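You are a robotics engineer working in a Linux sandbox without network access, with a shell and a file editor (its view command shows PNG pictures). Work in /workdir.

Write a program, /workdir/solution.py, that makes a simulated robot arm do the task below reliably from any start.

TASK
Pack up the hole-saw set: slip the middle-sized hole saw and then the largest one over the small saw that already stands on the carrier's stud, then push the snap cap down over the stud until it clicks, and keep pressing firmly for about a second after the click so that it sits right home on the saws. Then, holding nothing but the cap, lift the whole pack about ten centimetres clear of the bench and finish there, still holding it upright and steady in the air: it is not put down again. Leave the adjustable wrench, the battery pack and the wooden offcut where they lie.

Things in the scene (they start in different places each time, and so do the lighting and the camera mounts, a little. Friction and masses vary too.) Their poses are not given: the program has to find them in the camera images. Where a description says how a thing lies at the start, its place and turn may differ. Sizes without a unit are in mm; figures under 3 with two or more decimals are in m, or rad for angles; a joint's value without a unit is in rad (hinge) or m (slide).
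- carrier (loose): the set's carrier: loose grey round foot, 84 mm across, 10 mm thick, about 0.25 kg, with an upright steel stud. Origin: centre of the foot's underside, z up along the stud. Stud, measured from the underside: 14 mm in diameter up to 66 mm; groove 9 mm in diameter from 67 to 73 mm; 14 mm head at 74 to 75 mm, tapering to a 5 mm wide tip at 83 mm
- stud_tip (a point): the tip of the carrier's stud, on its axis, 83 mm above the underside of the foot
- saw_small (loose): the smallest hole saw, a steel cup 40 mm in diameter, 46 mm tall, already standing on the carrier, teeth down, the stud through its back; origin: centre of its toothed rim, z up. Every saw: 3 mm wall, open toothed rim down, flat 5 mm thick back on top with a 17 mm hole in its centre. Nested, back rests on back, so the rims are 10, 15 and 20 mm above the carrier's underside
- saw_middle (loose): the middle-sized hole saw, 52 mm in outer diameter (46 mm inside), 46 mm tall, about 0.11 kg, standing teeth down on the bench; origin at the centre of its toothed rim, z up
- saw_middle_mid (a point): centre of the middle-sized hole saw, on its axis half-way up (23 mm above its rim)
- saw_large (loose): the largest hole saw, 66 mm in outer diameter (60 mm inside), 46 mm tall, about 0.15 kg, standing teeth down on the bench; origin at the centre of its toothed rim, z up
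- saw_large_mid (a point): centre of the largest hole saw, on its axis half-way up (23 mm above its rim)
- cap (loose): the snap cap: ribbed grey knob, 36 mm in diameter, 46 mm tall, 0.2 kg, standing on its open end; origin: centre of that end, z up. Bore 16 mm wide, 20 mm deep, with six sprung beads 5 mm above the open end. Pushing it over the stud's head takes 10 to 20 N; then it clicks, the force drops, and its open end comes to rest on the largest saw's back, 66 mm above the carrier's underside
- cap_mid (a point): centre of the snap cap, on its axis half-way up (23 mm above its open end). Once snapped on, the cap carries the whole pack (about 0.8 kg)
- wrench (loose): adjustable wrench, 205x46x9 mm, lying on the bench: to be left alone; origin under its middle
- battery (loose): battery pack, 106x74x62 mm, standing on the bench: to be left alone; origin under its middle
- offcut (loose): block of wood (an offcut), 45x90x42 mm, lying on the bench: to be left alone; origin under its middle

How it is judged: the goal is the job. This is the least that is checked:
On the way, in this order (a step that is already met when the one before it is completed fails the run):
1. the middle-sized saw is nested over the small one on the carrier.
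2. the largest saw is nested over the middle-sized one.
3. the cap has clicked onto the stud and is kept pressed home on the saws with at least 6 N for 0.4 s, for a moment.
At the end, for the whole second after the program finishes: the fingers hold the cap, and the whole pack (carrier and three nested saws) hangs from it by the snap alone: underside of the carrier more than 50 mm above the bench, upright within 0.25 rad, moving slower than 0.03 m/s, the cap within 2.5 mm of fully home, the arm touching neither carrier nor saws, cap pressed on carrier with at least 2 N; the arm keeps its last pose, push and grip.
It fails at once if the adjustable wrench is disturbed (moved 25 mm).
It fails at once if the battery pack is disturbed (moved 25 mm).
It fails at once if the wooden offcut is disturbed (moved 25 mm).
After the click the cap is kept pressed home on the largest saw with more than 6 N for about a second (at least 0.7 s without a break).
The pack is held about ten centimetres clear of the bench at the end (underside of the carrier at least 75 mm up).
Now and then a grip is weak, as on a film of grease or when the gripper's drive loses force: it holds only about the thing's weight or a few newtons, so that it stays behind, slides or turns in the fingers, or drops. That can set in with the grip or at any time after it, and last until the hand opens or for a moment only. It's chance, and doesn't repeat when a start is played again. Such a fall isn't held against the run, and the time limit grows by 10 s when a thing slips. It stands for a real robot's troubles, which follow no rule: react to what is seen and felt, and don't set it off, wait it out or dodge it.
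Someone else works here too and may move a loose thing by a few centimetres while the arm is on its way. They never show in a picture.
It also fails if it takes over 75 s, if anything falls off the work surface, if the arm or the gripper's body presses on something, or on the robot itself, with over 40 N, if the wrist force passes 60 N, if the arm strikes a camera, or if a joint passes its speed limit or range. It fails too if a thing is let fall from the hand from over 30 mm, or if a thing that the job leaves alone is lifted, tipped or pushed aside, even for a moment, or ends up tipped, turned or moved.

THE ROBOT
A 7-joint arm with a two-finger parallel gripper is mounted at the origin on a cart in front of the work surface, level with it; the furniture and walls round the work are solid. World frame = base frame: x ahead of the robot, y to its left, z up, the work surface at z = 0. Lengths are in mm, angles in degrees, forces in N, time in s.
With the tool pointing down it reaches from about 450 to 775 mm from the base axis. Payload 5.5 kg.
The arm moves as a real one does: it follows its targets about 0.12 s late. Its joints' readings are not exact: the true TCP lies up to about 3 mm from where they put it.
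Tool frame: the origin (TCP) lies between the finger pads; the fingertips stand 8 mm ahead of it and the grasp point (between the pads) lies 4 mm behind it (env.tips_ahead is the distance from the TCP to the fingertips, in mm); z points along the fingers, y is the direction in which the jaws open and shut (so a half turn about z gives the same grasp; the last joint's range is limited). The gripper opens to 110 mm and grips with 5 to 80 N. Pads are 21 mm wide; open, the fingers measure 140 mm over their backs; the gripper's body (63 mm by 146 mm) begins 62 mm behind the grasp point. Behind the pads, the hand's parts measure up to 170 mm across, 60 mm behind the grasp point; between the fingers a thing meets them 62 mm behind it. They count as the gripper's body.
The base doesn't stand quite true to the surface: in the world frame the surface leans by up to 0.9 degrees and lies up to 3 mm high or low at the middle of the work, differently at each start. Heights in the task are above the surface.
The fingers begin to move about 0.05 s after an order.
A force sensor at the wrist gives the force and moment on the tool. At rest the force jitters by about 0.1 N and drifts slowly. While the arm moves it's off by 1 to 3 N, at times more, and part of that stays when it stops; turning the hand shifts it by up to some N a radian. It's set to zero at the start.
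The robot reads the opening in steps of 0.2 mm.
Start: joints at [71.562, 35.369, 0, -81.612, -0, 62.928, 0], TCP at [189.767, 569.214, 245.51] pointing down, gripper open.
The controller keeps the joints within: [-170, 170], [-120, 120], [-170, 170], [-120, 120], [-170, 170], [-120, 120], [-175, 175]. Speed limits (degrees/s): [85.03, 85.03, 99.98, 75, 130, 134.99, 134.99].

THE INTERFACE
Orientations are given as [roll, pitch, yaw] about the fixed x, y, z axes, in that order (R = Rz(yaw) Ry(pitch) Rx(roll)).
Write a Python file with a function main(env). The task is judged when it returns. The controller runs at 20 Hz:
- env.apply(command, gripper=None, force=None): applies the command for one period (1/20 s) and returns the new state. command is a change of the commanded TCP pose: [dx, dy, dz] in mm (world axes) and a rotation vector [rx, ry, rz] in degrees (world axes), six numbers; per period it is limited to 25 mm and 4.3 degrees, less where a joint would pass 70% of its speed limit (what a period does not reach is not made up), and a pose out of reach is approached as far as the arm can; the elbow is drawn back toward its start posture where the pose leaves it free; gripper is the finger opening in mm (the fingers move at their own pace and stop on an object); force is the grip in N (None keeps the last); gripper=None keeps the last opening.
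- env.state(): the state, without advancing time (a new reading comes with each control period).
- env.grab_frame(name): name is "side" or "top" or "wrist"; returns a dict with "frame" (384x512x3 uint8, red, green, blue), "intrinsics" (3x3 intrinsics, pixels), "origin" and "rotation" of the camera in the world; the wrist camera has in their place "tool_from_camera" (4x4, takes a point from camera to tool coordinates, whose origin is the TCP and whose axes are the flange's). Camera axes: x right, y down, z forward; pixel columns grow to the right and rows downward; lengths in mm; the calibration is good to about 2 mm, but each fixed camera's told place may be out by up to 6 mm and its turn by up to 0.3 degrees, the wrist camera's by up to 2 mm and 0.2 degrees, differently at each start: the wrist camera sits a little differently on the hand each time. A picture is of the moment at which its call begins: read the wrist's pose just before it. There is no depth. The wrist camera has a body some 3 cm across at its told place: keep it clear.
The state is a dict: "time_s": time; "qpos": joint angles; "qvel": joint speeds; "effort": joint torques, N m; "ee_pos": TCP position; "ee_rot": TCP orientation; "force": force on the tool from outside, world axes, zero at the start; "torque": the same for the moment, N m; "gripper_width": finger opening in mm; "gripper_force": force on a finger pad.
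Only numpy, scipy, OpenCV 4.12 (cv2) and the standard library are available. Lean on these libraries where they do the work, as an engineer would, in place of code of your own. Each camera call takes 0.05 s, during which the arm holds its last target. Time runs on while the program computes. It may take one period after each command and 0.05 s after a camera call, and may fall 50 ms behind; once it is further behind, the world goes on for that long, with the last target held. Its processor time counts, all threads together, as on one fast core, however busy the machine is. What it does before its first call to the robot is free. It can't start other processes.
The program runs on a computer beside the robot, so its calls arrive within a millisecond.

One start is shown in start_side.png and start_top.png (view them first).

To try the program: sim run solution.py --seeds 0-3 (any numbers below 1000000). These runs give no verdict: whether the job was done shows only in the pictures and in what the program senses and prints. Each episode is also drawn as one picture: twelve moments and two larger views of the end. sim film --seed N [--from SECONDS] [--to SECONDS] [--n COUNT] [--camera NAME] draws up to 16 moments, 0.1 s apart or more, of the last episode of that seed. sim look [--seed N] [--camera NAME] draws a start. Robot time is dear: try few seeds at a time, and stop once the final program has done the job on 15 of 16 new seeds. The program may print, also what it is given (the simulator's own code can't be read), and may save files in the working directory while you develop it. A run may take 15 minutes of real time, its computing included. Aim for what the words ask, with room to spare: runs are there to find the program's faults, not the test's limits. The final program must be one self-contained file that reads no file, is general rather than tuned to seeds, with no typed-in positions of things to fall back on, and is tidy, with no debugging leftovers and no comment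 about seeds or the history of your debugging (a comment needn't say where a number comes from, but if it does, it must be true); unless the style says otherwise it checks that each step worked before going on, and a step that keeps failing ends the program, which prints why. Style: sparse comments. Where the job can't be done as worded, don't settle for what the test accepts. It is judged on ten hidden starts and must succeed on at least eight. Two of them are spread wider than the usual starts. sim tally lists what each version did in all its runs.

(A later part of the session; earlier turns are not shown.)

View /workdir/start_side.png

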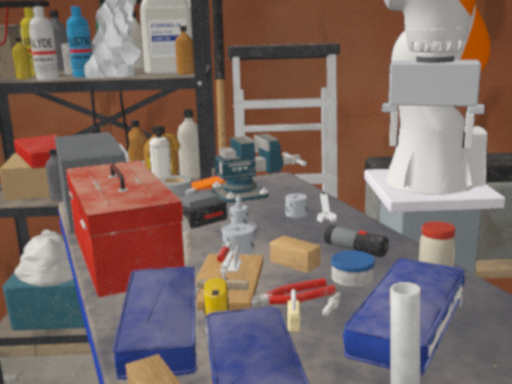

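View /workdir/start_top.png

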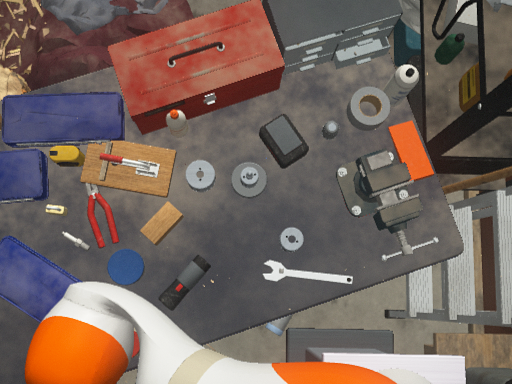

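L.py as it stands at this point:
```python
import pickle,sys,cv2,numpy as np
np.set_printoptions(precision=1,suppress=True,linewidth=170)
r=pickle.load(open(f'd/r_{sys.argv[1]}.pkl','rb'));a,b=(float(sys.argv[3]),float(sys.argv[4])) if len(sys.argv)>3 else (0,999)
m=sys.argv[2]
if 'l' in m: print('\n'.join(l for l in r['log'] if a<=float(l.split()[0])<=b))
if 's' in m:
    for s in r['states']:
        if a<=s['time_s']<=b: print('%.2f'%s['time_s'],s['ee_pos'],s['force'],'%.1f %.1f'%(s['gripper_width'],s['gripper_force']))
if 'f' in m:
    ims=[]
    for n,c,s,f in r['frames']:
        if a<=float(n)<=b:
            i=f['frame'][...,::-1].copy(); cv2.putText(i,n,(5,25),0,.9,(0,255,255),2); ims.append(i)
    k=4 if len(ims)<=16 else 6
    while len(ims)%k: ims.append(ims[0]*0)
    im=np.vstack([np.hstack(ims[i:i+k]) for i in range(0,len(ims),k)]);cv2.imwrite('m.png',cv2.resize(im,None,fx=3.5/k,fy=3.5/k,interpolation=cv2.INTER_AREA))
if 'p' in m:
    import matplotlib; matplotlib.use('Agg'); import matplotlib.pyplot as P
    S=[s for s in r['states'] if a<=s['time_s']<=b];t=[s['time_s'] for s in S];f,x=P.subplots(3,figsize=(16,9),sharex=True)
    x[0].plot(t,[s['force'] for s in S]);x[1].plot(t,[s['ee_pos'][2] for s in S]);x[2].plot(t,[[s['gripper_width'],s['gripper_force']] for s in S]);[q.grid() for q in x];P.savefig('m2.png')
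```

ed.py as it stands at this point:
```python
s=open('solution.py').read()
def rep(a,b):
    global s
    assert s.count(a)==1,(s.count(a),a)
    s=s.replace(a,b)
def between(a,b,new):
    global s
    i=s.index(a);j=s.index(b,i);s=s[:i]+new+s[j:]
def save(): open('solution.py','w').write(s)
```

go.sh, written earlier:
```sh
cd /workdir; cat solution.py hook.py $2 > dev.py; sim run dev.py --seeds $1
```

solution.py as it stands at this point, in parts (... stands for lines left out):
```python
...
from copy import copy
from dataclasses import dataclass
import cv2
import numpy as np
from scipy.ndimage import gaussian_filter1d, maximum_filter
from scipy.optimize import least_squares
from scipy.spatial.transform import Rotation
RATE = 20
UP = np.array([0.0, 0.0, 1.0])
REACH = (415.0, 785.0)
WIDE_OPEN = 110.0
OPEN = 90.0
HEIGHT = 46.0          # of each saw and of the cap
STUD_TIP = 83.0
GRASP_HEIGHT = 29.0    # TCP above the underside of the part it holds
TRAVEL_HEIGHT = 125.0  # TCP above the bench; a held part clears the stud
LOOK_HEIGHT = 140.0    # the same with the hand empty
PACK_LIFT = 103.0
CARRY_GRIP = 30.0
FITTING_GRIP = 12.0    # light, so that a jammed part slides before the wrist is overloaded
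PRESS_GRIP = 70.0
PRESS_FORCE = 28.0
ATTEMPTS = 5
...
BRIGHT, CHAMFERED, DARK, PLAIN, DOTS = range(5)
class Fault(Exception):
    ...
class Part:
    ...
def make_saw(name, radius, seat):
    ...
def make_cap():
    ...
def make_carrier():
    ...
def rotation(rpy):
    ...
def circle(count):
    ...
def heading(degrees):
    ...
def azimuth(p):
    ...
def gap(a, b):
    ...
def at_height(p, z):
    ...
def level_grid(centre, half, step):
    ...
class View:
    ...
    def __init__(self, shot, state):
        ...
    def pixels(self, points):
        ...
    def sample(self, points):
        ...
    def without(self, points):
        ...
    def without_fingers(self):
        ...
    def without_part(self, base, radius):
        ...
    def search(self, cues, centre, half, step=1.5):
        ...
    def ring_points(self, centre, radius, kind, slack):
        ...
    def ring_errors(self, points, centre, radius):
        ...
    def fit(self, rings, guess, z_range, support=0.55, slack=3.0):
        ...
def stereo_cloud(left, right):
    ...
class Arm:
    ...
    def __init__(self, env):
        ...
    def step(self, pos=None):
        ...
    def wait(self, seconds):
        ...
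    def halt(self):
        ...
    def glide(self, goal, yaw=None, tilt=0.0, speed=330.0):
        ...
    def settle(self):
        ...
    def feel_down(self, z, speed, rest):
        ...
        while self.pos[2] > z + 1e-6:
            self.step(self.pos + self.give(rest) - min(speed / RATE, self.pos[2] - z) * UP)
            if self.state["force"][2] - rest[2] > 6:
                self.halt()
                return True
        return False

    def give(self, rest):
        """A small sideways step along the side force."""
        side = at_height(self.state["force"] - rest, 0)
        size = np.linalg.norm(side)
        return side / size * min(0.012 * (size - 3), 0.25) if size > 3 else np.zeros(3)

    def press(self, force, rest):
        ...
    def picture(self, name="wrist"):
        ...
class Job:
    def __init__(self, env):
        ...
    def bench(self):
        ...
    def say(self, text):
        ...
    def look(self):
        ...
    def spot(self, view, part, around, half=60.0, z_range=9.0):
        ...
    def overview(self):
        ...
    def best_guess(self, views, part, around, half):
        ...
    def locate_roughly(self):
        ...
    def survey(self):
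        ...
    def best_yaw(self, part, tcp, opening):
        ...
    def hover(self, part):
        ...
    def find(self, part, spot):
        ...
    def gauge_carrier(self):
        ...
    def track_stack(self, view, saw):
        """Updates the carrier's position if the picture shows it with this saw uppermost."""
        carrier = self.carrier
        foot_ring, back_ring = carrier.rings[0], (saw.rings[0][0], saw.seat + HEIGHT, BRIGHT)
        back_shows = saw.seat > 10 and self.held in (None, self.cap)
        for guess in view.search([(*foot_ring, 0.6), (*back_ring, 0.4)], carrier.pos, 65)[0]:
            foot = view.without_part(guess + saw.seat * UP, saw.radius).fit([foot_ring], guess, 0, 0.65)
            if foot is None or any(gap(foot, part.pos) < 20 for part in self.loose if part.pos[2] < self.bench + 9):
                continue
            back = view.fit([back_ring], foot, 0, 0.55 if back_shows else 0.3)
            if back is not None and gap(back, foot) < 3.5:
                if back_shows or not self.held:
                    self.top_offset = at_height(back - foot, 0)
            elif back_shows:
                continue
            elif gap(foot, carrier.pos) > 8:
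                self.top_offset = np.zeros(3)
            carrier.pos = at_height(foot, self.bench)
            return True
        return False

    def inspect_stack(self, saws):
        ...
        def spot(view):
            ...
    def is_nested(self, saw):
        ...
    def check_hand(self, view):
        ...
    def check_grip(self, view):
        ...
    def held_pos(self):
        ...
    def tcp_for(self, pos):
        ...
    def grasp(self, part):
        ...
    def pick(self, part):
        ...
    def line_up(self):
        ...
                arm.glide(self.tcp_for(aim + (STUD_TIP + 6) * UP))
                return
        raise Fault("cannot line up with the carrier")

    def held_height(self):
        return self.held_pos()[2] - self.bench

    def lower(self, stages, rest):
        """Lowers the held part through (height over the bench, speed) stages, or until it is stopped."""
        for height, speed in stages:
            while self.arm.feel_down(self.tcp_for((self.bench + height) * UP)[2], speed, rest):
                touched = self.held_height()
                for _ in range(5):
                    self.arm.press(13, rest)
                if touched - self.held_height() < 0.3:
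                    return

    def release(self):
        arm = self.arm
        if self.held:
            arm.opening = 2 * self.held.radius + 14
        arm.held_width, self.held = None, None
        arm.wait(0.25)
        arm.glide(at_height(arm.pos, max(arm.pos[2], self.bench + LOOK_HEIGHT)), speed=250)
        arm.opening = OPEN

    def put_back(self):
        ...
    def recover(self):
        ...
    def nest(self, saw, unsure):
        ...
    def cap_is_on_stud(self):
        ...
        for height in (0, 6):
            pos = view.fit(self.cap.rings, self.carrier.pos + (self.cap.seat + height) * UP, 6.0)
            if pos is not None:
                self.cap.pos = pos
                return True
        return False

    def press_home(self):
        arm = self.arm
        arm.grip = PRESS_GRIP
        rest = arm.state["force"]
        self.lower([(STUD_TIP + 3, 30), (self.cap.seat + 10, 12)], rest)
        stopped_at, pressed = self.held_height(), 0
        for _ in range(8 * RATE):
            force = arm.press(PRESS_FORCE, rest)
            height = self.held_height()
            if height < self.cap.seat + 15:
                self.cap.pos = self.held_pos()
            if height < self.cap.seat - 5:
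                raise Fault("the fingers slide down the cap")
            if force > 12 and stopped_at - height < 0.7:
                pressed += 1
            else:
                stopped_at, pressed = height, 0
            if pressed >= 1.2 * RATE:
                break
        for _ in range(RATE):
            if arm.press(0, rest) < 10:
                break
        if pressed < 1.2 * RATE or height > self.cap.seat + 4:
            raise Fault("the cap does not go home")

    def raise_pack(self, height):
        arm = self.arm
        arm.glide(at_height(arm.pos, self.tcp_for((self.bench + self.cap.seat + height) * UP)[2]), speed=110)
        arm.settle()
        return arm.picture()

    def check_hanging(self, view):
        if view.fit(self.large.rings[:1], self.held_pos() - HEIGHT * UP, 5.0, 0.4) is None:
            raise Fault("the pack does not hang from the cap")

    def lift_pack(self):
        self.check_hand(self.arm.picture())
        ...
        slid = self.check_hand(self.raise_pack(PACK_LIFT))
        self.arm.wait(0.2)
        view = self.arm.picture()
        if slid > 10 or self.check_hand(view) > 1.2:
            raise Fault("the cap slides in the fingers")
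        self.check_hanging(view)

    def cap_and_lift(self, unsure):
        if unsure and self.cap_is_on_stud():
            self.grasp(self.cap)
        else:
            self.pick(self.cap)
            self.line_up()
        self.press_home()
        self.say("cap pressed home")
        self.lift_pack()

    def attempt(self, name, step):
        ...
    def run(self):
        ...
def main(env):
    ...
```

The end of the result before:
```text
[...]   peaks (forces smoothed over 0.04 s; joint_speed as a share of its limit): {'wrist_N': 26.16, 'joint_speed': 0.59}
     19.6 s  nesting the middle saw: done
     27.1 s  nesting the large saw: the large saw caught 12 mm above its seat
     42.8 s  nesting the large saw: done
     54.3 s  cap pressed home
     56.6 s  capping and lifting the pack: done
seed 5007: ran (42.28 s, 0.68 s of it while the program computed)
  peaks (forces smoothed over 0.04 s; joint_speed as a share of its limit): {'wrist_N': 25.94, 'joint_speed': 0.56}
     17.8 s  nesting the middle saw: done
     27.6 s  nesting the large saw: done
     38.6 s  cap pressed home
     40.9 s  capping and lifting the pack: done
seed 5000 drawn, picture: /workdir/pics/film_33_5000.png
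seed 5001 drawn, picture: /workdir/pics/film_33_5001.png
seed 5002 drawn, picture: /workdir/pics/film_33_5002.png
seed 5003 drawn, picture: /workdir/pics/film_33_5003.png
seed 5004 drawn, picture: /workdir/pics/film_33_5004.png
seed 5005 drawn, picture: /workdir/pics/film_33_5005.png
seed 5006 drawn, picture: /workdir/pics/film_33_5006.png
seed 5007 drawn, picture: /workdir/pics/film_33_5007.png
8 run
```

```bash
cd /workdir; sim film --seed 5000 --from 40.8 --to 44.4 --n 12 --camera wrist; sim film --seed 5006 --from 23.5 --to 27.4 --n 12 --camera wrist
```

```text
picture: /workdir/pics/part_1_5000.png
picture: /workdir/pics/part_2_5006.png
```

View /workdir/pics/part_1_5000.png

View /workdir/pics/part_2_5006.png

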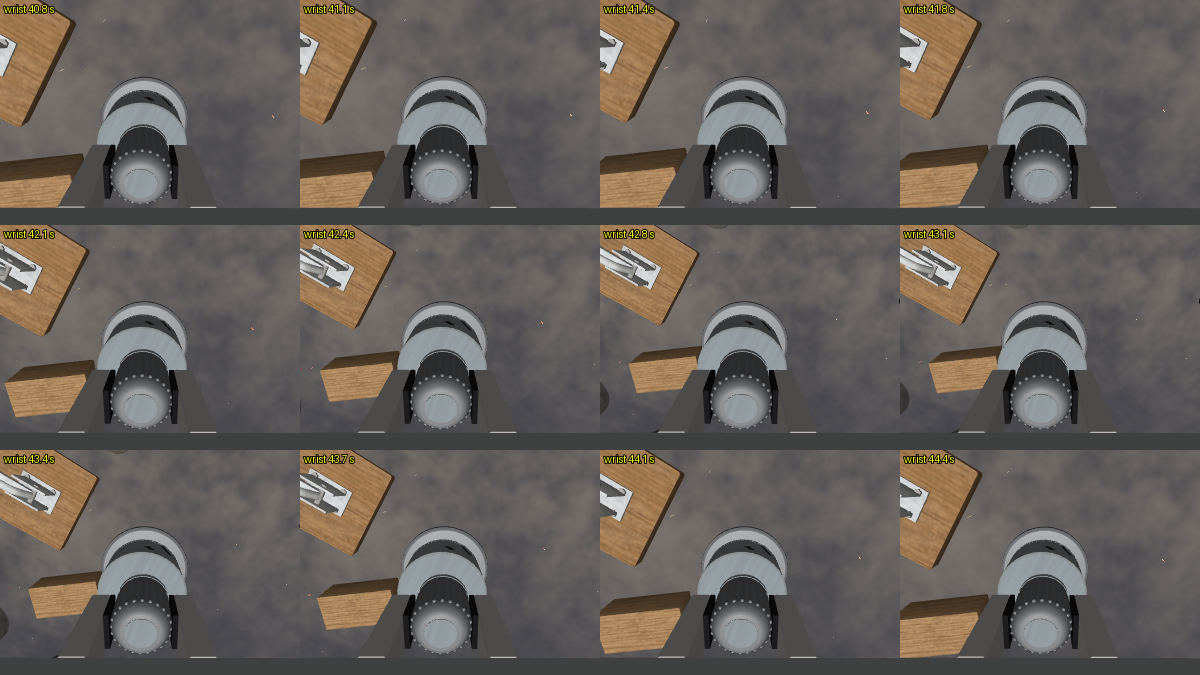

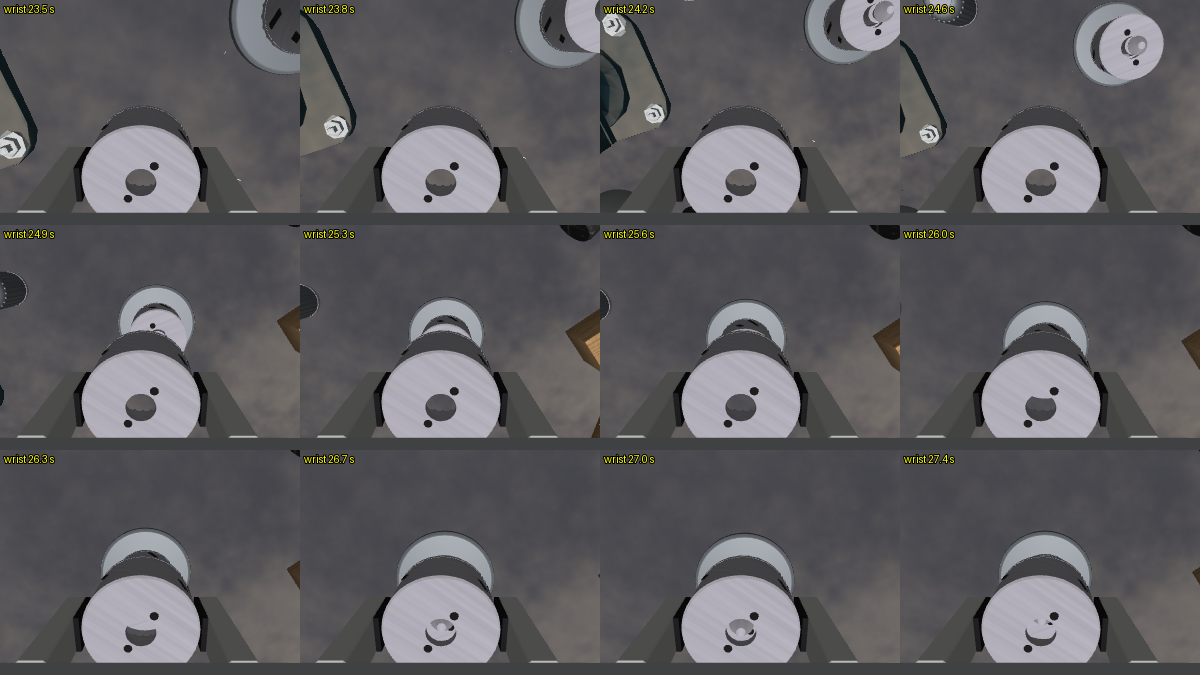

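```bash
cd /workdir; cat > stop2.py <<'E'

Job.cap_and_lift=lambda s,u: None
E
bash go.sh 5006 stop2.py | tee o.txt; t=$(grep -o 'tag [0-9]*' o.txt | cut -c5-); python3 L.py $t l | grep -E "lower|track|gauge|check_hand" | cut -c1-170; python3 L.py $t s 26 27.6
cat > t11.py <<'E'
from solution import *
import pickle,glob
np.set_printoptions(precision=1,suppress=True)
cap=make_cap();l=make_saw('l',33,20)
for fn in sorted(glob.glob('d/r_*')):
    r=pickle.load(open(fn,'rb'));n,c,s,f=r['frames'][-1]
    if s['gripper_force']<60: continue
    v=View(f,s);p=v.fit(cap.rings,s['ee_pos']-29*UP,8,.6,3.5);o=[]
    for w in (v,v.without_fingers().without_part(p,18)):
        q=w.fit(l.rings[:1],p-46*UP,9,.1);pts,n=w.ring_points(q+46*UP,32.85,BRIGHT,1.6);m=np.sum(abs(w.ring_errors(pts,q+46*UP,32.85))<.6);o+=[q-p+46*UP,int(m),int(n)]
    print(fn,*o,s['force'][2].round(1))
E
python3 t11.py
```

```text
seed 5006: stopped at 75.00 s: out of time (75.0 s, 0.72 s of it while the program computed)
  peaks (forces smoothed over 0.04 s; joint_speed as a share of its limit): {'wrist_N': 16.47, 'joint_speed': 0.6}
  printed:
      4.6 s  surveying the bench: done
      8.3 s  measuring the carrier: done
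     19.8 s  nesting the middle saw: done
     27.2 s  nesting the large saw: the large saw caught 14 mm above its seat
     40.5 s  nesting the large saw: the large saw caught 14 mm above its seat
     53.8 s  nesting the large saw: the large saw caught 14 mm above its seat
     67.1 s  nesting the large saw: the large saw caught 14 mm above its seat
    tag 246997 end z 70.0 F [ 1.2  1.  -0.1]
seed 5006 drawn, picture: /workdir/pics/film_34_5006.png
1 run
8.32 track_stack ['small saw'] -> True | car [460.3 314.2  -2.6] off [-0.4  0.1  0. ] hand None h 0.0
8.32 gauge_carrier [] -> None | car [460.3 314.2  -2.6] off [-0.4  0.1  0. ] hand None h 0.0
13.17 check_hand [] -> 0.8600108457430117 | car [460.3 314.2  -2.6] off [-0.4  0.1  0. ] hand [-0.2 -0.4 29.7] h 3.2
13.62 check_hand [] -> 0.08036547385737378 | car [460.3 314.2  -2.6] off [-0.4  0.1  0. ] hand [-0.2 -0.5 29.7] h 17.5
14.47 check_hand [] -> 0.024204565048330826 | car [460.3 314.2  -2.6] off [-0.4  0.1  0. ] hand [-0.2 -0.5 29.6] h 94.8
15.97 check_hand [] -> 0.07335631882254137 | car [460.3 314.2  -2.6] off [-0.4  0.1  0. ] hand [-0.2 -0.4 29.7] h 95.9
15.97 track_stack ['small saw'] -> True | car [463.3 315.9  -2.6] off [-0.4  0.1  0. ] hand [-0.2 -0.4 29.7] h 95.9
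18.62 lower [array([ 1.2,  1. , -0.7])] -> None | car [463.3 315.9  -2.6] off [-0.4  0.1  0. ] hand [-0.2 -0.4 29.7] h 15.1
19.82 track_stack ['middle saw'] -> True | car [464.2 316.2  -2.4] off [-0.1  0.1  0. ] hand [-0.2 -0.4 29.7] h 0.0
20.87 track_stack ['middle saw'] -> True | car [464.6 316.7  -2.4] off [ 0.8 -0.9  0. ] hand [-0.2 -0.4 29.7] h 0.0
23.07 check_hand [] -> 0.7806489676252646 | car [464.6 316.7  -2.4] off [ 0.8 -0.9  0. ] hand [-0.3 -0.5 29.6] h 1.3
23.52 check_hand [] -> 0.00893475442627713 | car [464.6 316.7  -2.4] off [ 0.8 -0.9  0. ] hand [-0.3 -0.5 29.6] h 15.4
24.37 check_hand [] -> 0.02354428708092853 | car [464.6 316.7  -2.4] off [ 0.8 -0.9  0. ] hand [-0.3 -0.5 29.6] h 94.8
25.42 check_hand [] -> 0.0339134429505757 | car [464.6 316.7  -2.4] off [ 0.8 -0.9  0. ] hand [-0.2 -0.4 29.6] h 96.0
25.42 track_stack ['middle saw'] -> True | car [464.4 316.   -2.4] off [ 0.8 -0.9  0. ] hand [-0.2 -0.4 29.6] h 96.0
27.22 lower [array([ 1.5,  0.8, -1.8])] -> None | car [464.4 316.   -2.4] off [ 0.8 -0.9  0. ] hand [-0.2 -0.4 29.6] h 34.2
33.12 track_stack ['large saw'] -> False | car [464.4 316.   -2.4] off [ 0.8 -0.9  0. ] hand [-0.2 -0.4 29.6] h 0.0
33.12 track_stack ['middle saw'] -> True | car [465.7 315.9  -2.4] off [-0.2  0.2  0. ] hand [-0.2 -0.4 29.6] h 0.0
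34.17 track_stack ['middle saw'] -> True | car [466.  316.7  -2.4] off [ 0.8 -0.9  0. ] hand [-0.2 -0.4 29.6] h 0.0
36.37 check_hand [] -> 0.814814824233759 | car [466.  316.7  -2.4] off [ 0.8 -0.9  0. ] hand [-0.2 -0.5 29.7] h 1.3
36.82 check_hand [] -> 0.021210196512195644 | car [466.  316.7  -2.4] off [ 0.8 -0.9  0. ] hand [-0.3 -0.5 29.7] h 15.4
37.67 check_hand [] -> 0.022054383757201052 | car [466.  316.7  -2.4] off [ 0.8 -0.9  0. ] hand [-0.3 -0.5 29.6] h 94.8
38.72 check_hand [] -> 0.032671647468918354 | car [466.  316.7  -2.4] off [ 0.8 -0.9  0. ] hand [-0.2 -0.4 29.6] h 96.0
38.72 track_stack ['middle saw'] -> True | car [465.7 315.9  -2.4] off [ 0.8 -0.9  0. ] hand [-0.2 -0.4 29.6] h 96.0
40.52 lower [array([ 1.3,  1.5, -0.9])] -> None | car [465.7 315.9  -2.4] off [ 0.8 -0.9  0. ] hand [-0.2 -0.4 29.6] h 34.1
46.42 track_stack ['large saw'] -> False | car [465.7 315.9  -2.4] off [ 0.8 -0.9  0. ] hand [-0.2 -0.4 29.6] h 0.0
46.42 track_stack ['middle saw'] -> True | car [467.1 315.8  -2.4] off [-0.2  0.2  0. ] hand [-0.2 -0.4 29.6] h 0.0
47.47 track_stack ['middle saw'] -> True | car [467.4 316.6  -2.4] off [ 0.8 -0.9  0. ] hand [-0.2 -0.4 29.6] h 0.0
49.67 check_hand [] -> 0.8245733967064997 | car [467.4 316.6  -2.4] off [ 0.8 -0.9  0. ] hand [-0.2 -0.5 29.7] h 1.3
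50.12 check_hand [] -> 0.02020911811058516 | car [467.4 316.6  -2.4] off [ 0.8 -0.9  0. ] hand [-0.2 -0.4 29.7] h 15.4
50.97 check_hand [] -> 0.010086957600998585 | car [467.4 316.6  -2.4] off [ 0.8 -0.9  0. ] hand [-0.2 -0.4 29.7] h 94.7
52.02 check_hand [] -> 0.028328911853321398 | car [467.4 316.6  -2.4] off [ 0.8 -0.9  0. ] hand [-0.2 -0.4 29.7] h 96.0
52.02 track_stack ['middle saw'] -> True | car [467.1 315.8  -2.4] off [ 0.8 -0.9  0. ] hand [-0.2 -0.4 29.7] h 96.0
53.82 lower [array([ 1.3,  1.3, -0.6])] -> None | car [467.1 315.8  -2.4] off [ 0.8 -0.9  0. ] hand [-0.2 -0.4 29.7] h 34.1
59.67 track_stack ['large saw'] -> False | car [467.1 315.8  -2.4] off [ 0.8 -0.9  0. ] hand [-0.2 -0.4 29.7] h 0.0
59.67 track_stack ['middle saw'] -> True | car [468.5 315.8  -2.4] off [-0.1  0.1  0. ] hand [-0.2 -0.4 29.7] h 0.0
60.72 track_stack ['middle saw'] -> True | car [468.7 316.5  -2.4] off [ 0.8 -0.9  0. ] hand [-0.2 -0.4 29.7] h 0.0
62.92 check_hand [] -> 0.7895981356855555 | car [468.7 316.5  -2.4] off [ 0.8 -0.9  0. ] hand [-0.2 -0.5 29.6] h 1.3
63.37 check_hand [] -> 0.018858850245184695 | car [468.7 316.5  -2.4] off [ 0.8 -0.9  0. ] hand [-0.2 -0.4 29.7] h 15.4
64.22 check_hand [] -> 0.00826369399528862 | car [468.7 316.5  -2.4] off [ 0.8 -0.9  0. ] hand [-0.2 -0.5 29.7] h 94.7
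65.27 check_hand [] -> 0.045259599137237636 | car [468.7 316.5  -2.4] off [ 0.8 -0.9  0. ] hand [-0.2 -0.5 29.6] h 96.0
65.27 track_stack ['middle saw'] -> True | car [468.5 315.7  -2.4] off [ 0.8 -0.9  0. ] hand [-0.2 -0.5 29.6] h 96.0
67.07 lower [array([ 1.4,  1.1, -1.3])] -> None | car [468.5 315.7  -2.4] off [ 0.8 -0.9  0. ] hand [-0.2 -0.5 29.6] h 34.1
72.92 track_stack ['large saw'] -> False | car [468.5 315.7  -2.4] off [ 0.8 -0.9  0. ] hand [-0.2 -0.5 29.6] h 0.0
72.92 track_stack ['middle saw'] -> True | car [469.9 315.7  -2.4] off [-0.2  0.2  0. ] hand [-0.2 -0.5 29.6] h 0.0
73.97 track_stack ['middle saw'] -> True | car [470.1 316.4  -2.4] off [ 0.9 -0.8  0. ] hand [-0.2 -0.5 29.6] h 0.0
26.02 [465.  314.9  93.7] [ 1.   1.1 -1.6] 66.8 12.0
26.07 [465.  314.9  92.4] [ 1.3  0.9 -1.7] 66.8 12.0
26.12 [465.  314.9  91.3] [ 1.2  1.2 -1.4] 66.8 12.0
26.17 [465.1 315.   90.3] [ 1.6  1.1 -1.3] 66.8 12.0
26.22 [465.1 315.   89.3] [ 1.4  0.8 -1.5] 66.8 12.0
26.27 [465.1 315.   88.3] [ 1.3  1.1 -1.6] 66.8 12.0
26.32 [465.1 315.   87.2] [ 1.2  1.  -1. ] 66.8 12.0
26.37 [465.1 315.   85.8] [ 1.2  1.  -0.5] 66.8 12.0
26.42 [465.1 315.   83.9] [ 1.3  0.9 -1.1] 66.8 12.0
26.47 [465.1 315.   81.8] [ 1.4  0.6 -1.6] 66.8 12.0
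26.52 [465.1 315.   79.6] [ 1.7  1.  -1.8] 66.8 12.0
26.57 [465.1 315.   77.4] [ 1.3  0.8 -1.3] 66.8 12.0
26.62 [465.1 315.   75.2] [ 1.7  0.9 -1.5] 66.8 12.0
26.67 [465.1 315.   72.9] [ 1.9  1.  -1.2] 66.8 12.0
26.72 [465.1 315.   70.7] [ 1.6  1.  -1.2] 66.8 12.0
26.77 [465.1 315.   68.4] [ 1.7  1.1 -1.6] 66.8 12.0
26.82 [465.1 315.   66.2] [ 1.3  1.  -1.4] 66.8 12.0
26.87 [465.1 315.   63.9] [ 0.2  0.8 -0. ] 66.8 12.0
26.92 [465.  315.   61.7] [-3.5  0.7  7.3] 66.8 12.0
26.97 [465.  315.   59.7] [-0.1  1.4 -4.6] 66.8 12.0
27.02 [464.7 314.9  59.6] [-0.5  1.1 -2.8] 66.8 12.0
27.07 [464.8 314.9  60.6] [ 0.4  1.3 -1.2] 66.8 12.0
27.12 [464.8 315.   61.1] [ 0.3  1.  -1.6] 66.8 12.0
27.17 [464.9 315.   61.3] [ 0.5  1.1 -1.9] 66.8 12.0
27.22 [464.9 315.   61.3] [ 0.9  1.3 -2. ] 66.8 12.0
27.27 [464.9 315.   61.3] [ 0.6  1.2 -1.7] 66.8 12.0
27.32 [464.9 315.   61.3] [ 0.7  1.  -2.7] 66.8 12.0
27.37 [464.8 314.9  61.7] [ 1.3  0.9 -2.3] 66.8 12.0
27.42 [464.8 314.9  62.7] [ 1.2  1.1 -2.8] 66.8 12.0
27.47 [464.8 314.9  64.8] [ 0.9  0.7 -3.3] 66.8 12.0
27.52 [464.8 314.9  68.2] [ 1.   0.7 -2.4] 66.8 12.0
27.57 [464.8 314.9  72.8] [ 1.2  1.2 -2.9] 66.8 12.0
d/r_230760.pkl [-0.3  2.  -2. ] 53 90 [-0.3  2.  -1.6] 39 41 -7.8
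d/r_232261.pkl [-0.8  1.   1.7] 45 90 [-0.9  0.5 -0.6] 38 40 -7.9
d/r_232535.pkl [ 1.2  0.5 -1.6] 42 90 [ 1.   0.6 -2.7] 34 41 8.3
d/r_232618.pkl [-1.7 -0.9 -1.9] 48 90 [-1.8 -1.  -2.3] 36 38 6.8
d/r_232660.pkl [1.2 3.  0.4] 40 90 [ 0.4  3.2 -3.2] 39 41 8.2
d/r_233758.pkl [1.7 1.7 3.7] 45 90 [1.1 1.7 0.5] 40 41 -8.4
d/r_233779.pkl [-0.1 -0.4  0.2] 46 90 [-0.2 -0.5 -0.7] 37 39 -7.6
d/r_233791.pkl [0.9 2.5 3.8] 38 90 [0.5 1.9 0.1] 40 41 -7.2
d/r_233904.pkl [-1.3  2.3 -0.7] 48 90 [-1.5  2.3 -1.7] 37 38 -8.0
d/r_234329.pkl [-0.3  1.  -0.7] 47 90 [-0.7  1.  -2.3] 35 40 -7.5
d/r_234437.pkl [0.5 0.4 2.5] 45 90 [-0.   0.  -0.7] 38 40 -7.5
d/r_235905.pkl [0.3 1.4 0.1] 50 90 [ 0.2  1.3 -0.8] 41 41 -7.7
d/r_237809.pkl [-0.2 -0.5 -1.3] 44 90 [-0.  -0.4 -0.4] 37 39 -8.5
d/r_238376.pkl [ 0.6  0.6 -1.3] 49 90 [ 0.5  0.6 -1.8] 29 40 -8.2
d/r_238979.pkl [ 2.3  1.6 -0.5] 40 90 [ 2.6  1.7 -3.6] 34 38 -8.4
d/r_242568.pkl [-0.5  2.2 -2.7] 45 90 [-0.7  2.2 -3.8] 35 40 -8.0
d/r_243611.pkl [ 0.5 -0.8 -1. ] 49 90 [ 0.5 -0.9 -1.6] 36 38 -8.1
```

```bash
cd /workdir; python3 - <<'E'
from ed import *
between("    def lower(self","    def release",'''    def lower(self, stages, rest):
        """Lowers the held part through (height over the bench, speed) stages, or until it is stopped."""
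        arm = self.arm
        for height, speed in stages:
            z = self.tcp_for((self.bench + height) * UP)[2]
            while arm.feel_down(z, speed, rest):
                if not arm.ease_down(max(z, arm.pos[2] - 2.5), rest):
                    return

''')
rep("    def give(self, rest):",'''    def ease_down(self, z, rest):
        """Pushes on gently to z after a touch; returns False if the resistance does not yield."""
        resisted = 0
        while self.pos[2] > z:
            resisted = resisted + 1 if self.press(16, rest) > 11 else 0
            if resisted >= 5:
                return False
        return True

    def give(self, rest):''')
rep("min(0.012 * (size - 3), 0.25)","min(0.02 * (size - 3), 0.25)")
rep("                if back_shows or not self.held:","                if (back_shows or not self.held) and gap(view.tcp, foot) < 25:")
between("    def check_hanging","    def cap_and_lift",'''    def check_hanging(self, view, rest):
        cap = self.held_pos()
        view = view.without_fingers().without_part(cap, self.cap.radius)
        seen = view.fit(self.large.rings[:1], cap - HEIGHT * UP, 7.0, 0.5, 4.5) is not None
        if not seen and rest[2] - self.arm.state["force"][2] < 4:
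            raise Fault("the pack is neither seen nor felt to hang from the cap")

    def lift_pack(self, rest):
        self.check_hand(self.arm.picture())
        view = self.raise_pack(12)
        self.check_grip(view)
        self.check_hanging(view, rest)
        slid = self.check_hand(self.raise_pack(PACK_LIFT))
        self.arm.wait(0.2)
        view = self.arm.picture()
        if slid > 10 or self.check_hand(view) > 1.5:
            raise Fault("the cap slides in the fingers")
        self.check_hanging(view, rest)

''')
rep("    def press_home(self):","    def press_home(self, rest):")
rep('''        arm.grip = PRESS_GRIP
        rest = arm.state["force"]
''','''        arm.grip = PRESS_GRIP
''')
rep("        self.press_home()\n",'        rest = self.arm.state["force"]\n        self.press_home(rest)\n')
rep("        self.lift_pack()\n","        self.lift_pack(rest)\n")
save()
E
bash go.sh 5006 | tee o.txt; t=$(grep -o 'tag [0-9]*' o.txt | cut -c5-); python3 L.py $t l | grep -E "lower|press_home" | cut -c1-170; python3 L.py $t s 26.5 29.5 | paste - -
```

```text
seed 5006: ran (46.09 s, 0.64 s of it while the program computed)
  peaks (forces smoothed over 0.04 s; joint_speed as a share of its limit): {'wrist_N': 26.37, 'joint_speed': 0.59}
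  printed:
      4.5 s  surveying the bench: done
      8.2 s  measuring the carrier: done
     20.0 s  nesting the middle saw: done
     31.0 s  nesting the large saw: done
     42.4 s  cap pressed home
     44.7 s  capping and lifting the pack: done
    tag 248113 end z 194.6 F [ 1.3  0.2 -8.4]
seed 5006 drawn, picture: /workdir/pics/film_35_5006.png
1 run
18.84 lower [array([ 1.7,  0.8, -0.4])] -> None | car [463.4 315.7  -2.5] off [-0.4  0.1  0. ] hand [-0.3 -0.4 29.5] h 15.0
29.84 lower [array([ 1.7,  1.2, -1. ])] -> None | car [464.3 315.9  -2.5] off [-0.1  0.   0. ] hand [-0.3 -0.5 29.7] h 19.8
38.04 lower [array([ 1. , -0.2, -1.3])] -> None | car [464.9 314.5  -2.7] off [-0.2  0.9  0. ] hand [-0.6 -0.4 28.3] h 77.0
42.44 press_home [array([ 1. , -0.2, -1.3])] -> None | car [464.9 314.5  -2.7] off [-0.2  0.9  0. ] hand [-0.6 -0.4 28.3] h 66.4
26.54 [464.5 315.4  87.2] [ 1.6  0.8 -0.7] 66.8 12.0	26.59 [464.6 315.4  85.8] [ 1.6  0.9 -1. ] 66.8 12.0
26.64 [464.6 315.4  83.9] [ 1.4  1.2 -1. ] 66.8 12.0	26.69 [464.6 315.4  81.8] [ 1.7  1.  -1.1] 66.8 12.0
26.74 [464.6 315.4  79.6] [ 1.4  1.1 -1.2] 66.8 12.0	26.79 [464.5 315.4  77.4] [ 1.5  0.5 -1. ] 66.8 12.0
26.84 [464.5 315.4  75.1] [ 0.9  0.9 -1.6] 66.8 12.0	26.89 [464.5 315.4  72.9] [ 0.6  0.8 -1. ] 66.8 12.0
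26.94 [464.5 315.4  70.6] [ 1.1  0.7 -1.3] 66.8 12.0	26.99 [464.6 315.4  68.4] [ 1.   0.9 -1.4] 66.8 12.0
27.04 [464.5 315.4  66.1] [ 1.   1.1 -1. ] 66.8 12.0	27.09 [464.5 315.4  63.9] [ 1.4  1.  -1.1] 66.8 12.0
27.14 [464.5 315.4  61.7] [-3.4  0.6  7.1] 66.8 12.0	27.19 [464.4 315.4  59.6] [ 0.7  1.1 -4.1] 66.8 12.0
27.24 [464.2 315.3  59.5] [ 0.2  0.4 -3.3] 66.8 12.0	27.29 [464.3 315.3  60.5] [ 0.5  0.9 -2.1] 66.8 12.0
27.34 [464.4 315.4  61. ] [ 0.8  0.6 -1.8] 66.8 12.0	27.39 [464.4 315.4  61.2] [ 0.7  1.  -2. ] 66.8 12.0
27.44 [464.4 315.4  61.2] [ 0.7  0.8 -1.9] 66.8 12.0	27.49 [464.4 315.4  61.1] [ 0.5  1.  -1.7] 66.8 12.0
27.54 [464.4 315.4  61. ] [ 0.6  1.  -1.3] 66.8 12.0	27.59 [464.4 315.4  60.9] [ 0.6  0.7 -1.4] 66.8 12.0
27.64 [464.4 315.4  60.8] [ 0.4  1.  -1. ] 66.8 12.0	27.69 [464.4 315.4  60.7] [ 0.3  0.6 -0.9] 66.8 12.0
27.74 [464.4 315.4  60.6] [ 0.3  0.7 -0.9] 66.8 12.0	27.79 [464.4 315.4  60.4] [ 0.2  1.  -0.7] 66.8 12.0
27.84 [464.4 315.4  60.3] [ 0.1  0.9 -0.7] 66.8 12.0	27.89 [464.3 315.4  60.2] [-0.2  0.7 -0.7] 66.8 12.0
27.94 [464.4 315.4  60.1] [-0.   0.6 -0.5] 66.8 12.0	27.99 [464.4 315.4  60. ] [ 0.1  0.7 -0.5] 66.8 12.0
28.04 [464.4 315.4  59.9] [ 0.1  1.1 -0.5] 66.8 12.0	28.09 [464.4 315.4  59.8] [ 0.   0.6 -0.5] 66.8 12.0
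28.14 [464.4 315.4  59.7] [ 0.   0.8 -0.5] 66.8 12.0	28.19 [464.4 315.4  59.6] [ 0.1  1.  -0.8] 66.8 12.0
28.24 [464.3 315.4  59.5] [ 0.1  1.  -0.6] 66.8 12.0	28.29 [464.4 315.4  59.3] [ 0.1  1.  -0.5] 66.8 12.0
28.34 [464.4 315.4  59.2] [-0.1  0.9  0.4] 66.8 12.0	28.39 [464.4 315.4  58.4] [-0.4  1.2  0.4] 66.8 12.0
28.44 [464.4 315.4  56.8] [ 0.2  0.7 -0.3] 66.8 12.0	28.49 [464.4 315.4  55.1] [ 1.3  1.1 -2. ] 66.8 12.0
28.54 [464.4 315.4  53.8] [ 1.1  1.3 -2.3] 66.8 12.0	28.59 [464.4 315.4  52.9] [ 1.2  0.9 -1.5] 66.8 12.0
28.64 [464.4 315.4  52.2] [ 1.1  0.8 -1.4] 66.8 12.0	28.69 [464.4 315.4  51.7] [ 0.9  0.8 -1.4] 66.8 12.0
28.74 [464.4 315.4  51.2] [ 0.9  0.7 -0.8] 66.8 12.0	28.79 [464.4 315.4  50.7] [ 0.5  0.5 -0.7] 66.8 12.0
28.84 [464.4 315.4  50.2] [ 0.3  0.6 -0.6] 66.8 12.0	28.89 [464.4 315.4  49.7] [ 0.4  0.6 -0.4] 66.8 12.0
28.94 [464.4 315.4  49.2] [ 0.2  0.9 -0.8] 66.8 12.0	28.99 [464.4 315.4  48.7] [ 0.2  0.9 -0.8] 66.8 12.0
29.04 [464.4 315.4  48.2] [ 0.3  0.8 -0.8] 66.8 12.0	29.09 [464.4 315.4  47.7] [ 0.1  0.7 -0.6] 66.8 12.0
29.14 [464.4 315.4  47.2] [-0.8  0.9  5.1] 66.8 12.0	29.19 [464.4 315.5  46.9] [-2.5 -1.  15.9] 66.8 12.0
29.24 [464.4 315.4  47. ] [-1.7 -0.7  9.9] 66.8 12.0	29.29 [464.3 315.4  47.1] [-0.8  0.   4.7] 66.8 12.0
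29.34 [464.3 315.4  47.2] [0.1 0.7 3.2] 66.8 12.0	29.39 [464.3 315.4  47.2] [0.  0.5 3.8] 66.8 12.0
29.44 [464.3 315.4  47.1] [-0.1  0.6  5. ] 66.8 12.0	29.49 [464.3 315.4  47.1] [-0.3  0.2  6.5] 66.8 12.0
```

```bash
cd /workdir; sim run solution.py --seeds 7000-7007 | grep -v -E "surveying the bench: done|carrier: done|printed:|saw: done"
```

```text
seed 7000: ran (47.63 s, 0.78 s of it while the program computed)
  peaks (forces smoothed over 0.04 s; joint_speed as a share of its limit): {'wrist_N': 25.84, 'joint_speed': 0.57}
     21.9 s  nesting the large saw: the large saw slides in the fingers
     44.0 s  cap pressed home
     46.3 s  capping and lifting the pack: done
seed 7001: ran (43.42 s, 0.77 s of it while the program computed)
  peaks (forces smoothed over 0.04 s; joint_speed as a share of its limit): {'wrist_N': 26.38, 'joint_speed': 0.58}
     39.8 s  cap pressed home
     42.1 s  capping and lifting the pack: done
seed 7002: ran (47.4 s, 0.75 s of it while the program computed)
  peaks (forces smoothed over 0.04 s; joint_speed as a share of its limit): {'wrist_N': 26.17, 'joint_speed': 0.54}
     22.4 s  nesting the large saw: the large saw slides in the fingers
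     43.7 s  cap pressed home
     46.0 s  capping and lifting the pack: done
seed 7003: ran (44.28 s, 0.73 s of it while the program computed)
  peaks (forces smoothed over 0.04 s; joint_speed as a share of its limit): {'wrist_N': 25.91, 'joint_speed': 0.58}
     40.6 s  cap pressed home
     42.9 s  capping and lifting the pack: done
seed 7004: ran (44.38 s, 0.68 s of it while the program computed)
  peaks (forces smoothed over 0.04 s; joint_speed as a share of its limit): {'wrist_N': 26.9, 'joint_speed': 0.58}
     40.7 s  cap pressed home
     43.0 s  capping and lifting the pack: done
seed 7005: ran (51.95 s, 0.7 s of it while the program computed)
  peaks (forces smoothed over 0.04 s; joint_speed as a share of its limit): {'wrist_N': 26.5, 'joint_speed': 0.56}; upsets: ['saw_middle was moved 30 mm at 6.2 s']
     12.3 s  nesting the middle saw: the grip on the middle saw is weak
     16.8 s  nesting the middle saw: the middle saw slides in the fingers
     48.4 s  cap pressed home
     50.6 s  capping and lifting the pack: done
seed 7006: ran (42.68 s, 0.62 s of it while the program computed)
  peaks (forces smoothed over 0.04 s; joint_speed as a share of its limit): {'wrist_N': 26.3, 'joint_speed': 0.56}
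     39.0 s  cap pressed home
     41.3 s  capping and lifting the pack: done
seed 7007: ran (44.1 s, 0.7 s of it while the program computed)
  peaks (forces smoothed over 0.04 s; joint_speed as a share of its limit): {'wrist_N': 26.91, 'joint_speed': 0.57}; upsets: ['saw_middle was moved 20 mm at 6.3 s']
     40.5 s  cap pressed home
     42.8 s  capping and lifting the pack: done
seed 7000 drawn, picture: /workdir/pics/film_43_7000.png
seed 7001 drawn, picture: /workdir/pics/film_43_7001.png
seed 7002 drawn, picture: /workdir/pics/film_43_7002.png
seed 7003 drawn, picture: /workdir/pics/film_43_7003.png
seed 7004 drawn, picture: /workdir/pics/film_43_7004.png
seed 7005 drawn, picture: /workdir/pics/film_43_7005.png
seed 7006 drawn, picture: /workdir/pics/film_43_7006.png
seed 7007 drawn, picture: /workdir/pics/film_43_7007.png
8 run
```

```bash
cd /workdir; sim run solution.py --seeds 7008-7015 | grep -v -E "surveying the bench: done|carrier: done|printed:|saw: done"; python3 -c "
import cv2,glob,numpy as np
ims=[]
for s in range(7000,7016):
    i=cv2.imread(glob.glob(f'pics/film_*_{s}.png')[0]); a=cv2.resize(i[450:675,900:1200][40:170,90:220],(260,260),interpolation=cv2.INTER_CUBIC); b=cv2.resize(i[675:,100:500],(231,260))
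    m=np.hstack([a,b]);cv2.putText(m,str(s),(5,20),0,.7,(0,255,255),2);ims.append(m)
cv2.imwrite('m.png',np.vstack([np.hstack(ims[i:i+4]) for i in range(0,16,4)]))"
```

View /workdir/m.png

```text
seed 7008: ran (46.23 s, 0.72 s of it while the program computed)
  peaks (forces smoothed over 0.04 s; joint_speed as a share of its limit): {'wrist_N': 25.57, 'joint_speed': 0.6}
     42.5 s  cap pressed home
     44.9 s  capping and lifting the pack: done
seed 7009: ran (43.13 s, 0.78 s of it while the program computed)
  peaks (forces smoothed over 0.04 s; joint_speed as a share of its limit): {'wrist_N': 25.65, 'joint_speed': 0.57}
     39.4 s  cap pressed home
     41.8 s  capping and lifting the pack: done
seed 7010: ran (43.94 s, 0.74 s of it while the program computed)
  peaks (forces smoothed over 0.04 s; joint_speed as a share of its limit): {'wrist_N': 25.79, 'joint_speed': 0.55}
     40.2 s  cap pressed home
     42.6 s  capping and lifting the pack: done
seed 7011: ran (46.81 s, 0.76 s of it while the program computed)
  peaks (forces smoothed over 0.04 s; joint_speed as a share of its limit): {'wrist_N': 25.53, 'joint_speed': 0.58}; upsets: ['saw_middle was moved 20 mm at 6.2 s']
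     43.1 s  cap pressed home
     45.5 s  capping and lifting the pack: done
seed 7012: ran (45.15 s, 0.6 s of it while the program computed)
  peaks (forces smoothed over 0.04 s; joint_speed as a share of its limit): {'wrist_N': 25.62, 'joint_speed': 0.57}
     41.4 s  cap pressed home
     43.8 s  capping and lifting the pack: done
seed 7013: ran (43.68 s, 0.72 s of it while the program computed)
  peaks (forces smoothed over 0.04 s; joint_speed as a share of its limit): {'wrist_N': 27.17, 'joint_speed': 0.58}
     40.1 s  cap pressed home
     42.3 s  capping and lifting the pack: done
seed 7014: ran (45.14 s, 0.69 s of it while the program computed)
  peaks (forces smoothed over 0.04 s; joint_speed as a share of its limit): {'wrist_N': 27.95, 'joint_speed': 0.58}
     41.6 s  cap pressed home
     43.8 s  capping and lifting the pack: done
seed 7015: ran (52.82 s, 0.92 s of it while the program computed)
  peaks (forces smoothed over 0.04 s; joint_speed as a share of its limit): {'wrist_N': 26.46, 'joint_speed': 0.58}; upsets: ['saw_middle was moved 25 mm at 6.3 s']
     29.4 s  searching for the carrier
     49.2 s  cap pressed home
     51.5 s  capping and lifting the pack: done
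seed 7008 drawn, picture: /workdir/pics/film_51_7008.png
seed 7009 drawn, picture: /workdir/pics/film_51_7009.png
seed 7010 drawn, picture: /workdir/pics/film_51_7010.png
seed 7011 drawn, picture: /workdir/pics/film_51_7011.png
seed 7012 drawn, picture: /workdir/pics/film_51_7012.png
seed 7013 drawn, picture: /workdir/pics/film_51_7013.png
seed 7014 drawn, picture: /workdir/pics/film_51_7014.png
seed 7015 drawn, picture: /workdir/pics/film_51_7015.png
8 run
```

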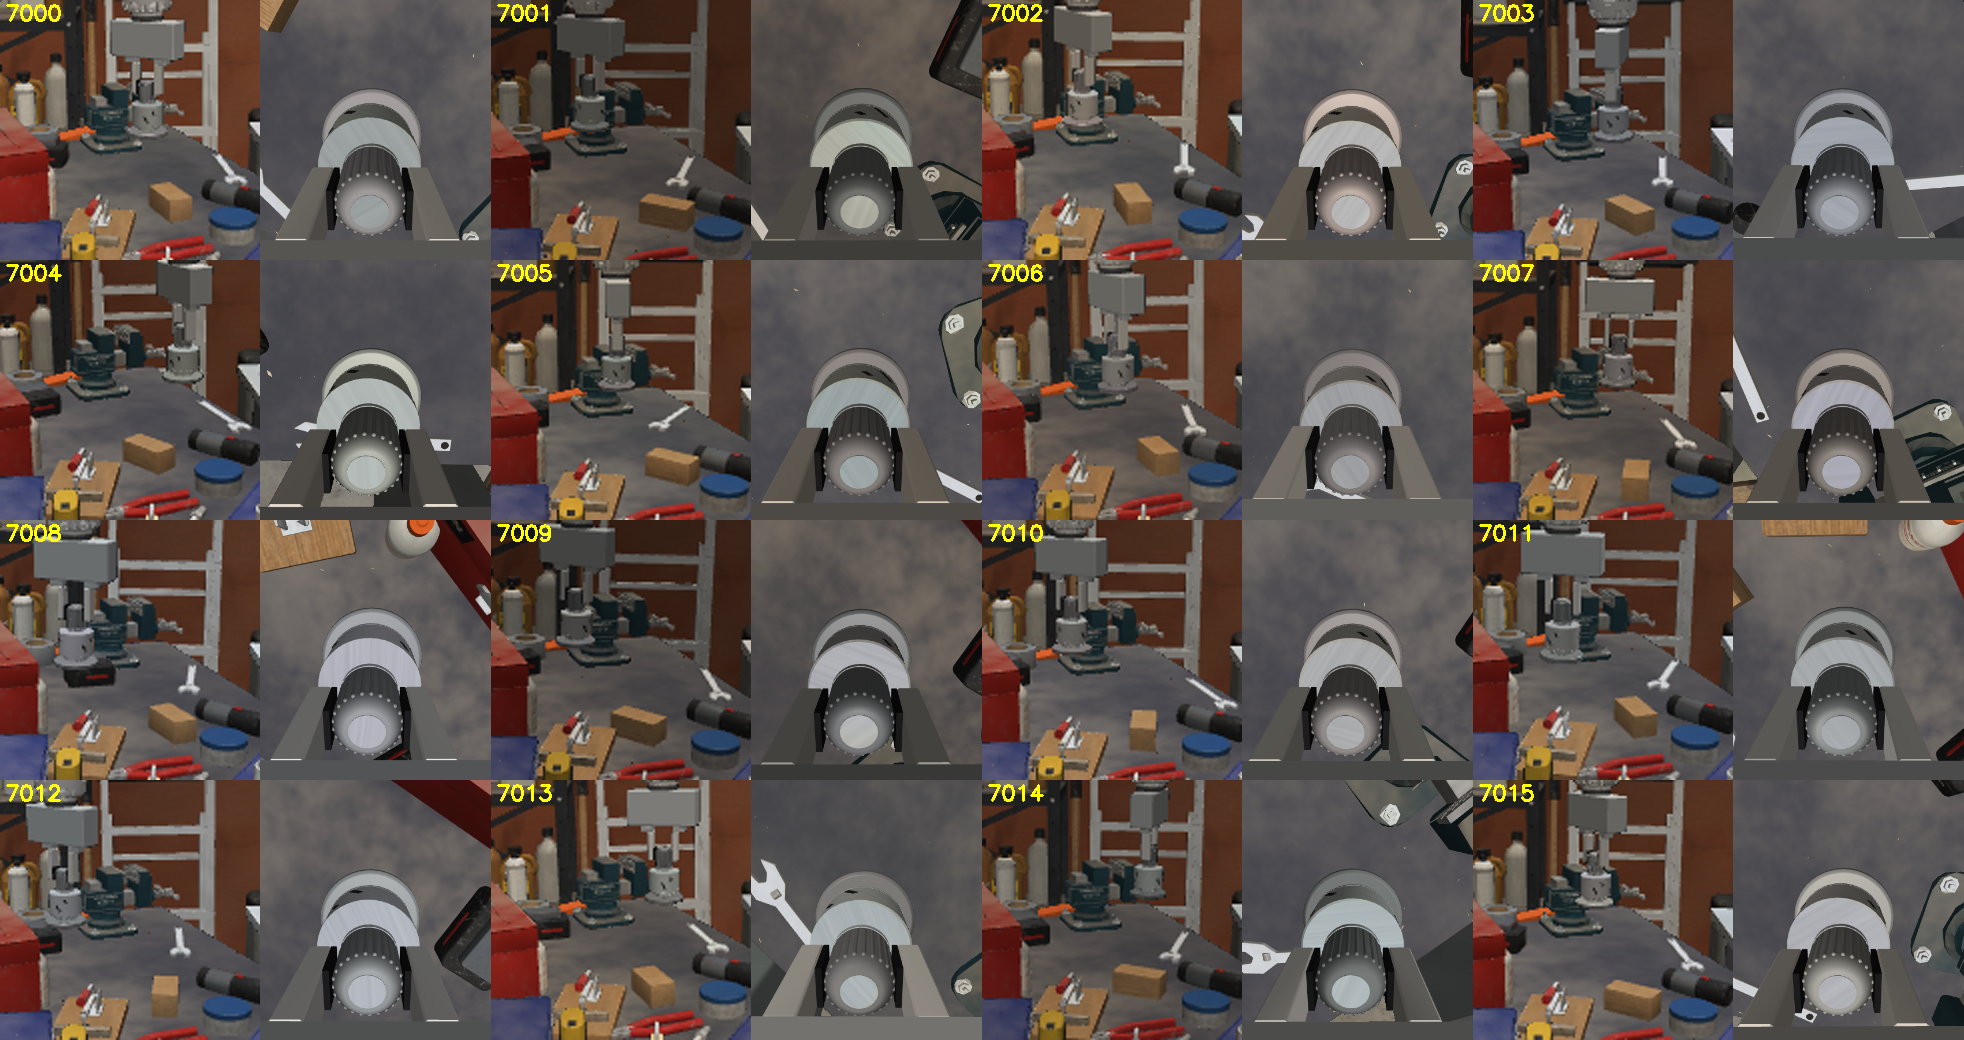

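```bash
cd /workdir; sim film --seed 7015 --from 25.5 --to 37 --n 16 --camera wrist; sim tally | tail -8; python3 -m pyflakes solution.py 2>&1 | head -3; awk 'length>120' solution.py | wc -l; wc -l solution.py
```

View /workdir/pics/part_3_7015.png

```text
picture: /workdir/pics/part_3_7015.png
version 8, dev.py: 1 runs, on seeds 11; peak wrist force 4 N, highest fall 29 mm, largest shift of a thing to be left alone 0 mm
version 9, dev.py: 1 runs, on seeds 12; peak wrist force 31 N, highest fall 45 mm, largest shift of a thing to be left alone 0 mm
version 10, dev.py: 4 runs, on seeds 14,20,23,143; peak wrist force 26 N, highest fall 0 mm, largest shift of a thing to be left alone 0 mm
version 11, dev.py: 1 runs, on seeds 147; peak wrist force 27 N, highest fall 0 mm, largest shift of a thing to be left alone 0 mm
version 12, solution.py: 8 runs, on seeds 5000-5007; peak wrist force 28 N, highest fall 1 mm, largest shift of a thing to be left alone 0 mm
version 13, dev.py: 1 runs, on seeds 5006; peak wrist force 16 N, highest fall 0 mm, largest shift of a thing to be left alone 0 mm
version 14, dev.py: 1 runs, on seeds 5006; peak wrist force 26 N, highest fall 0 mm, largest shift of a thing to be left alone 0 mm
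version 15, solution.py as it stands: 16 runs, on seeds 7000-7015; peak wrist force 28 N, highest fall 0 mm, largest shift of a thing to be left alone 0 mm
0
749 solution.py
```

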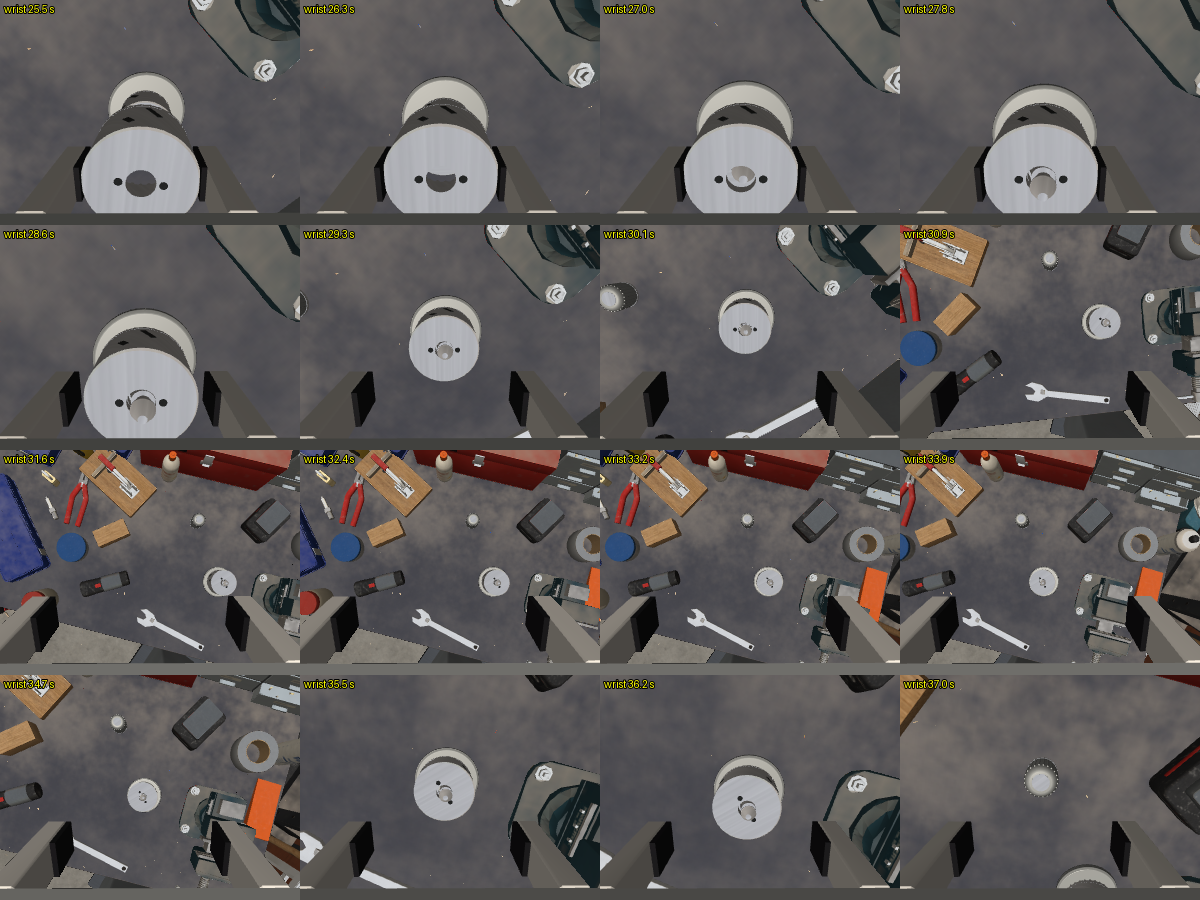

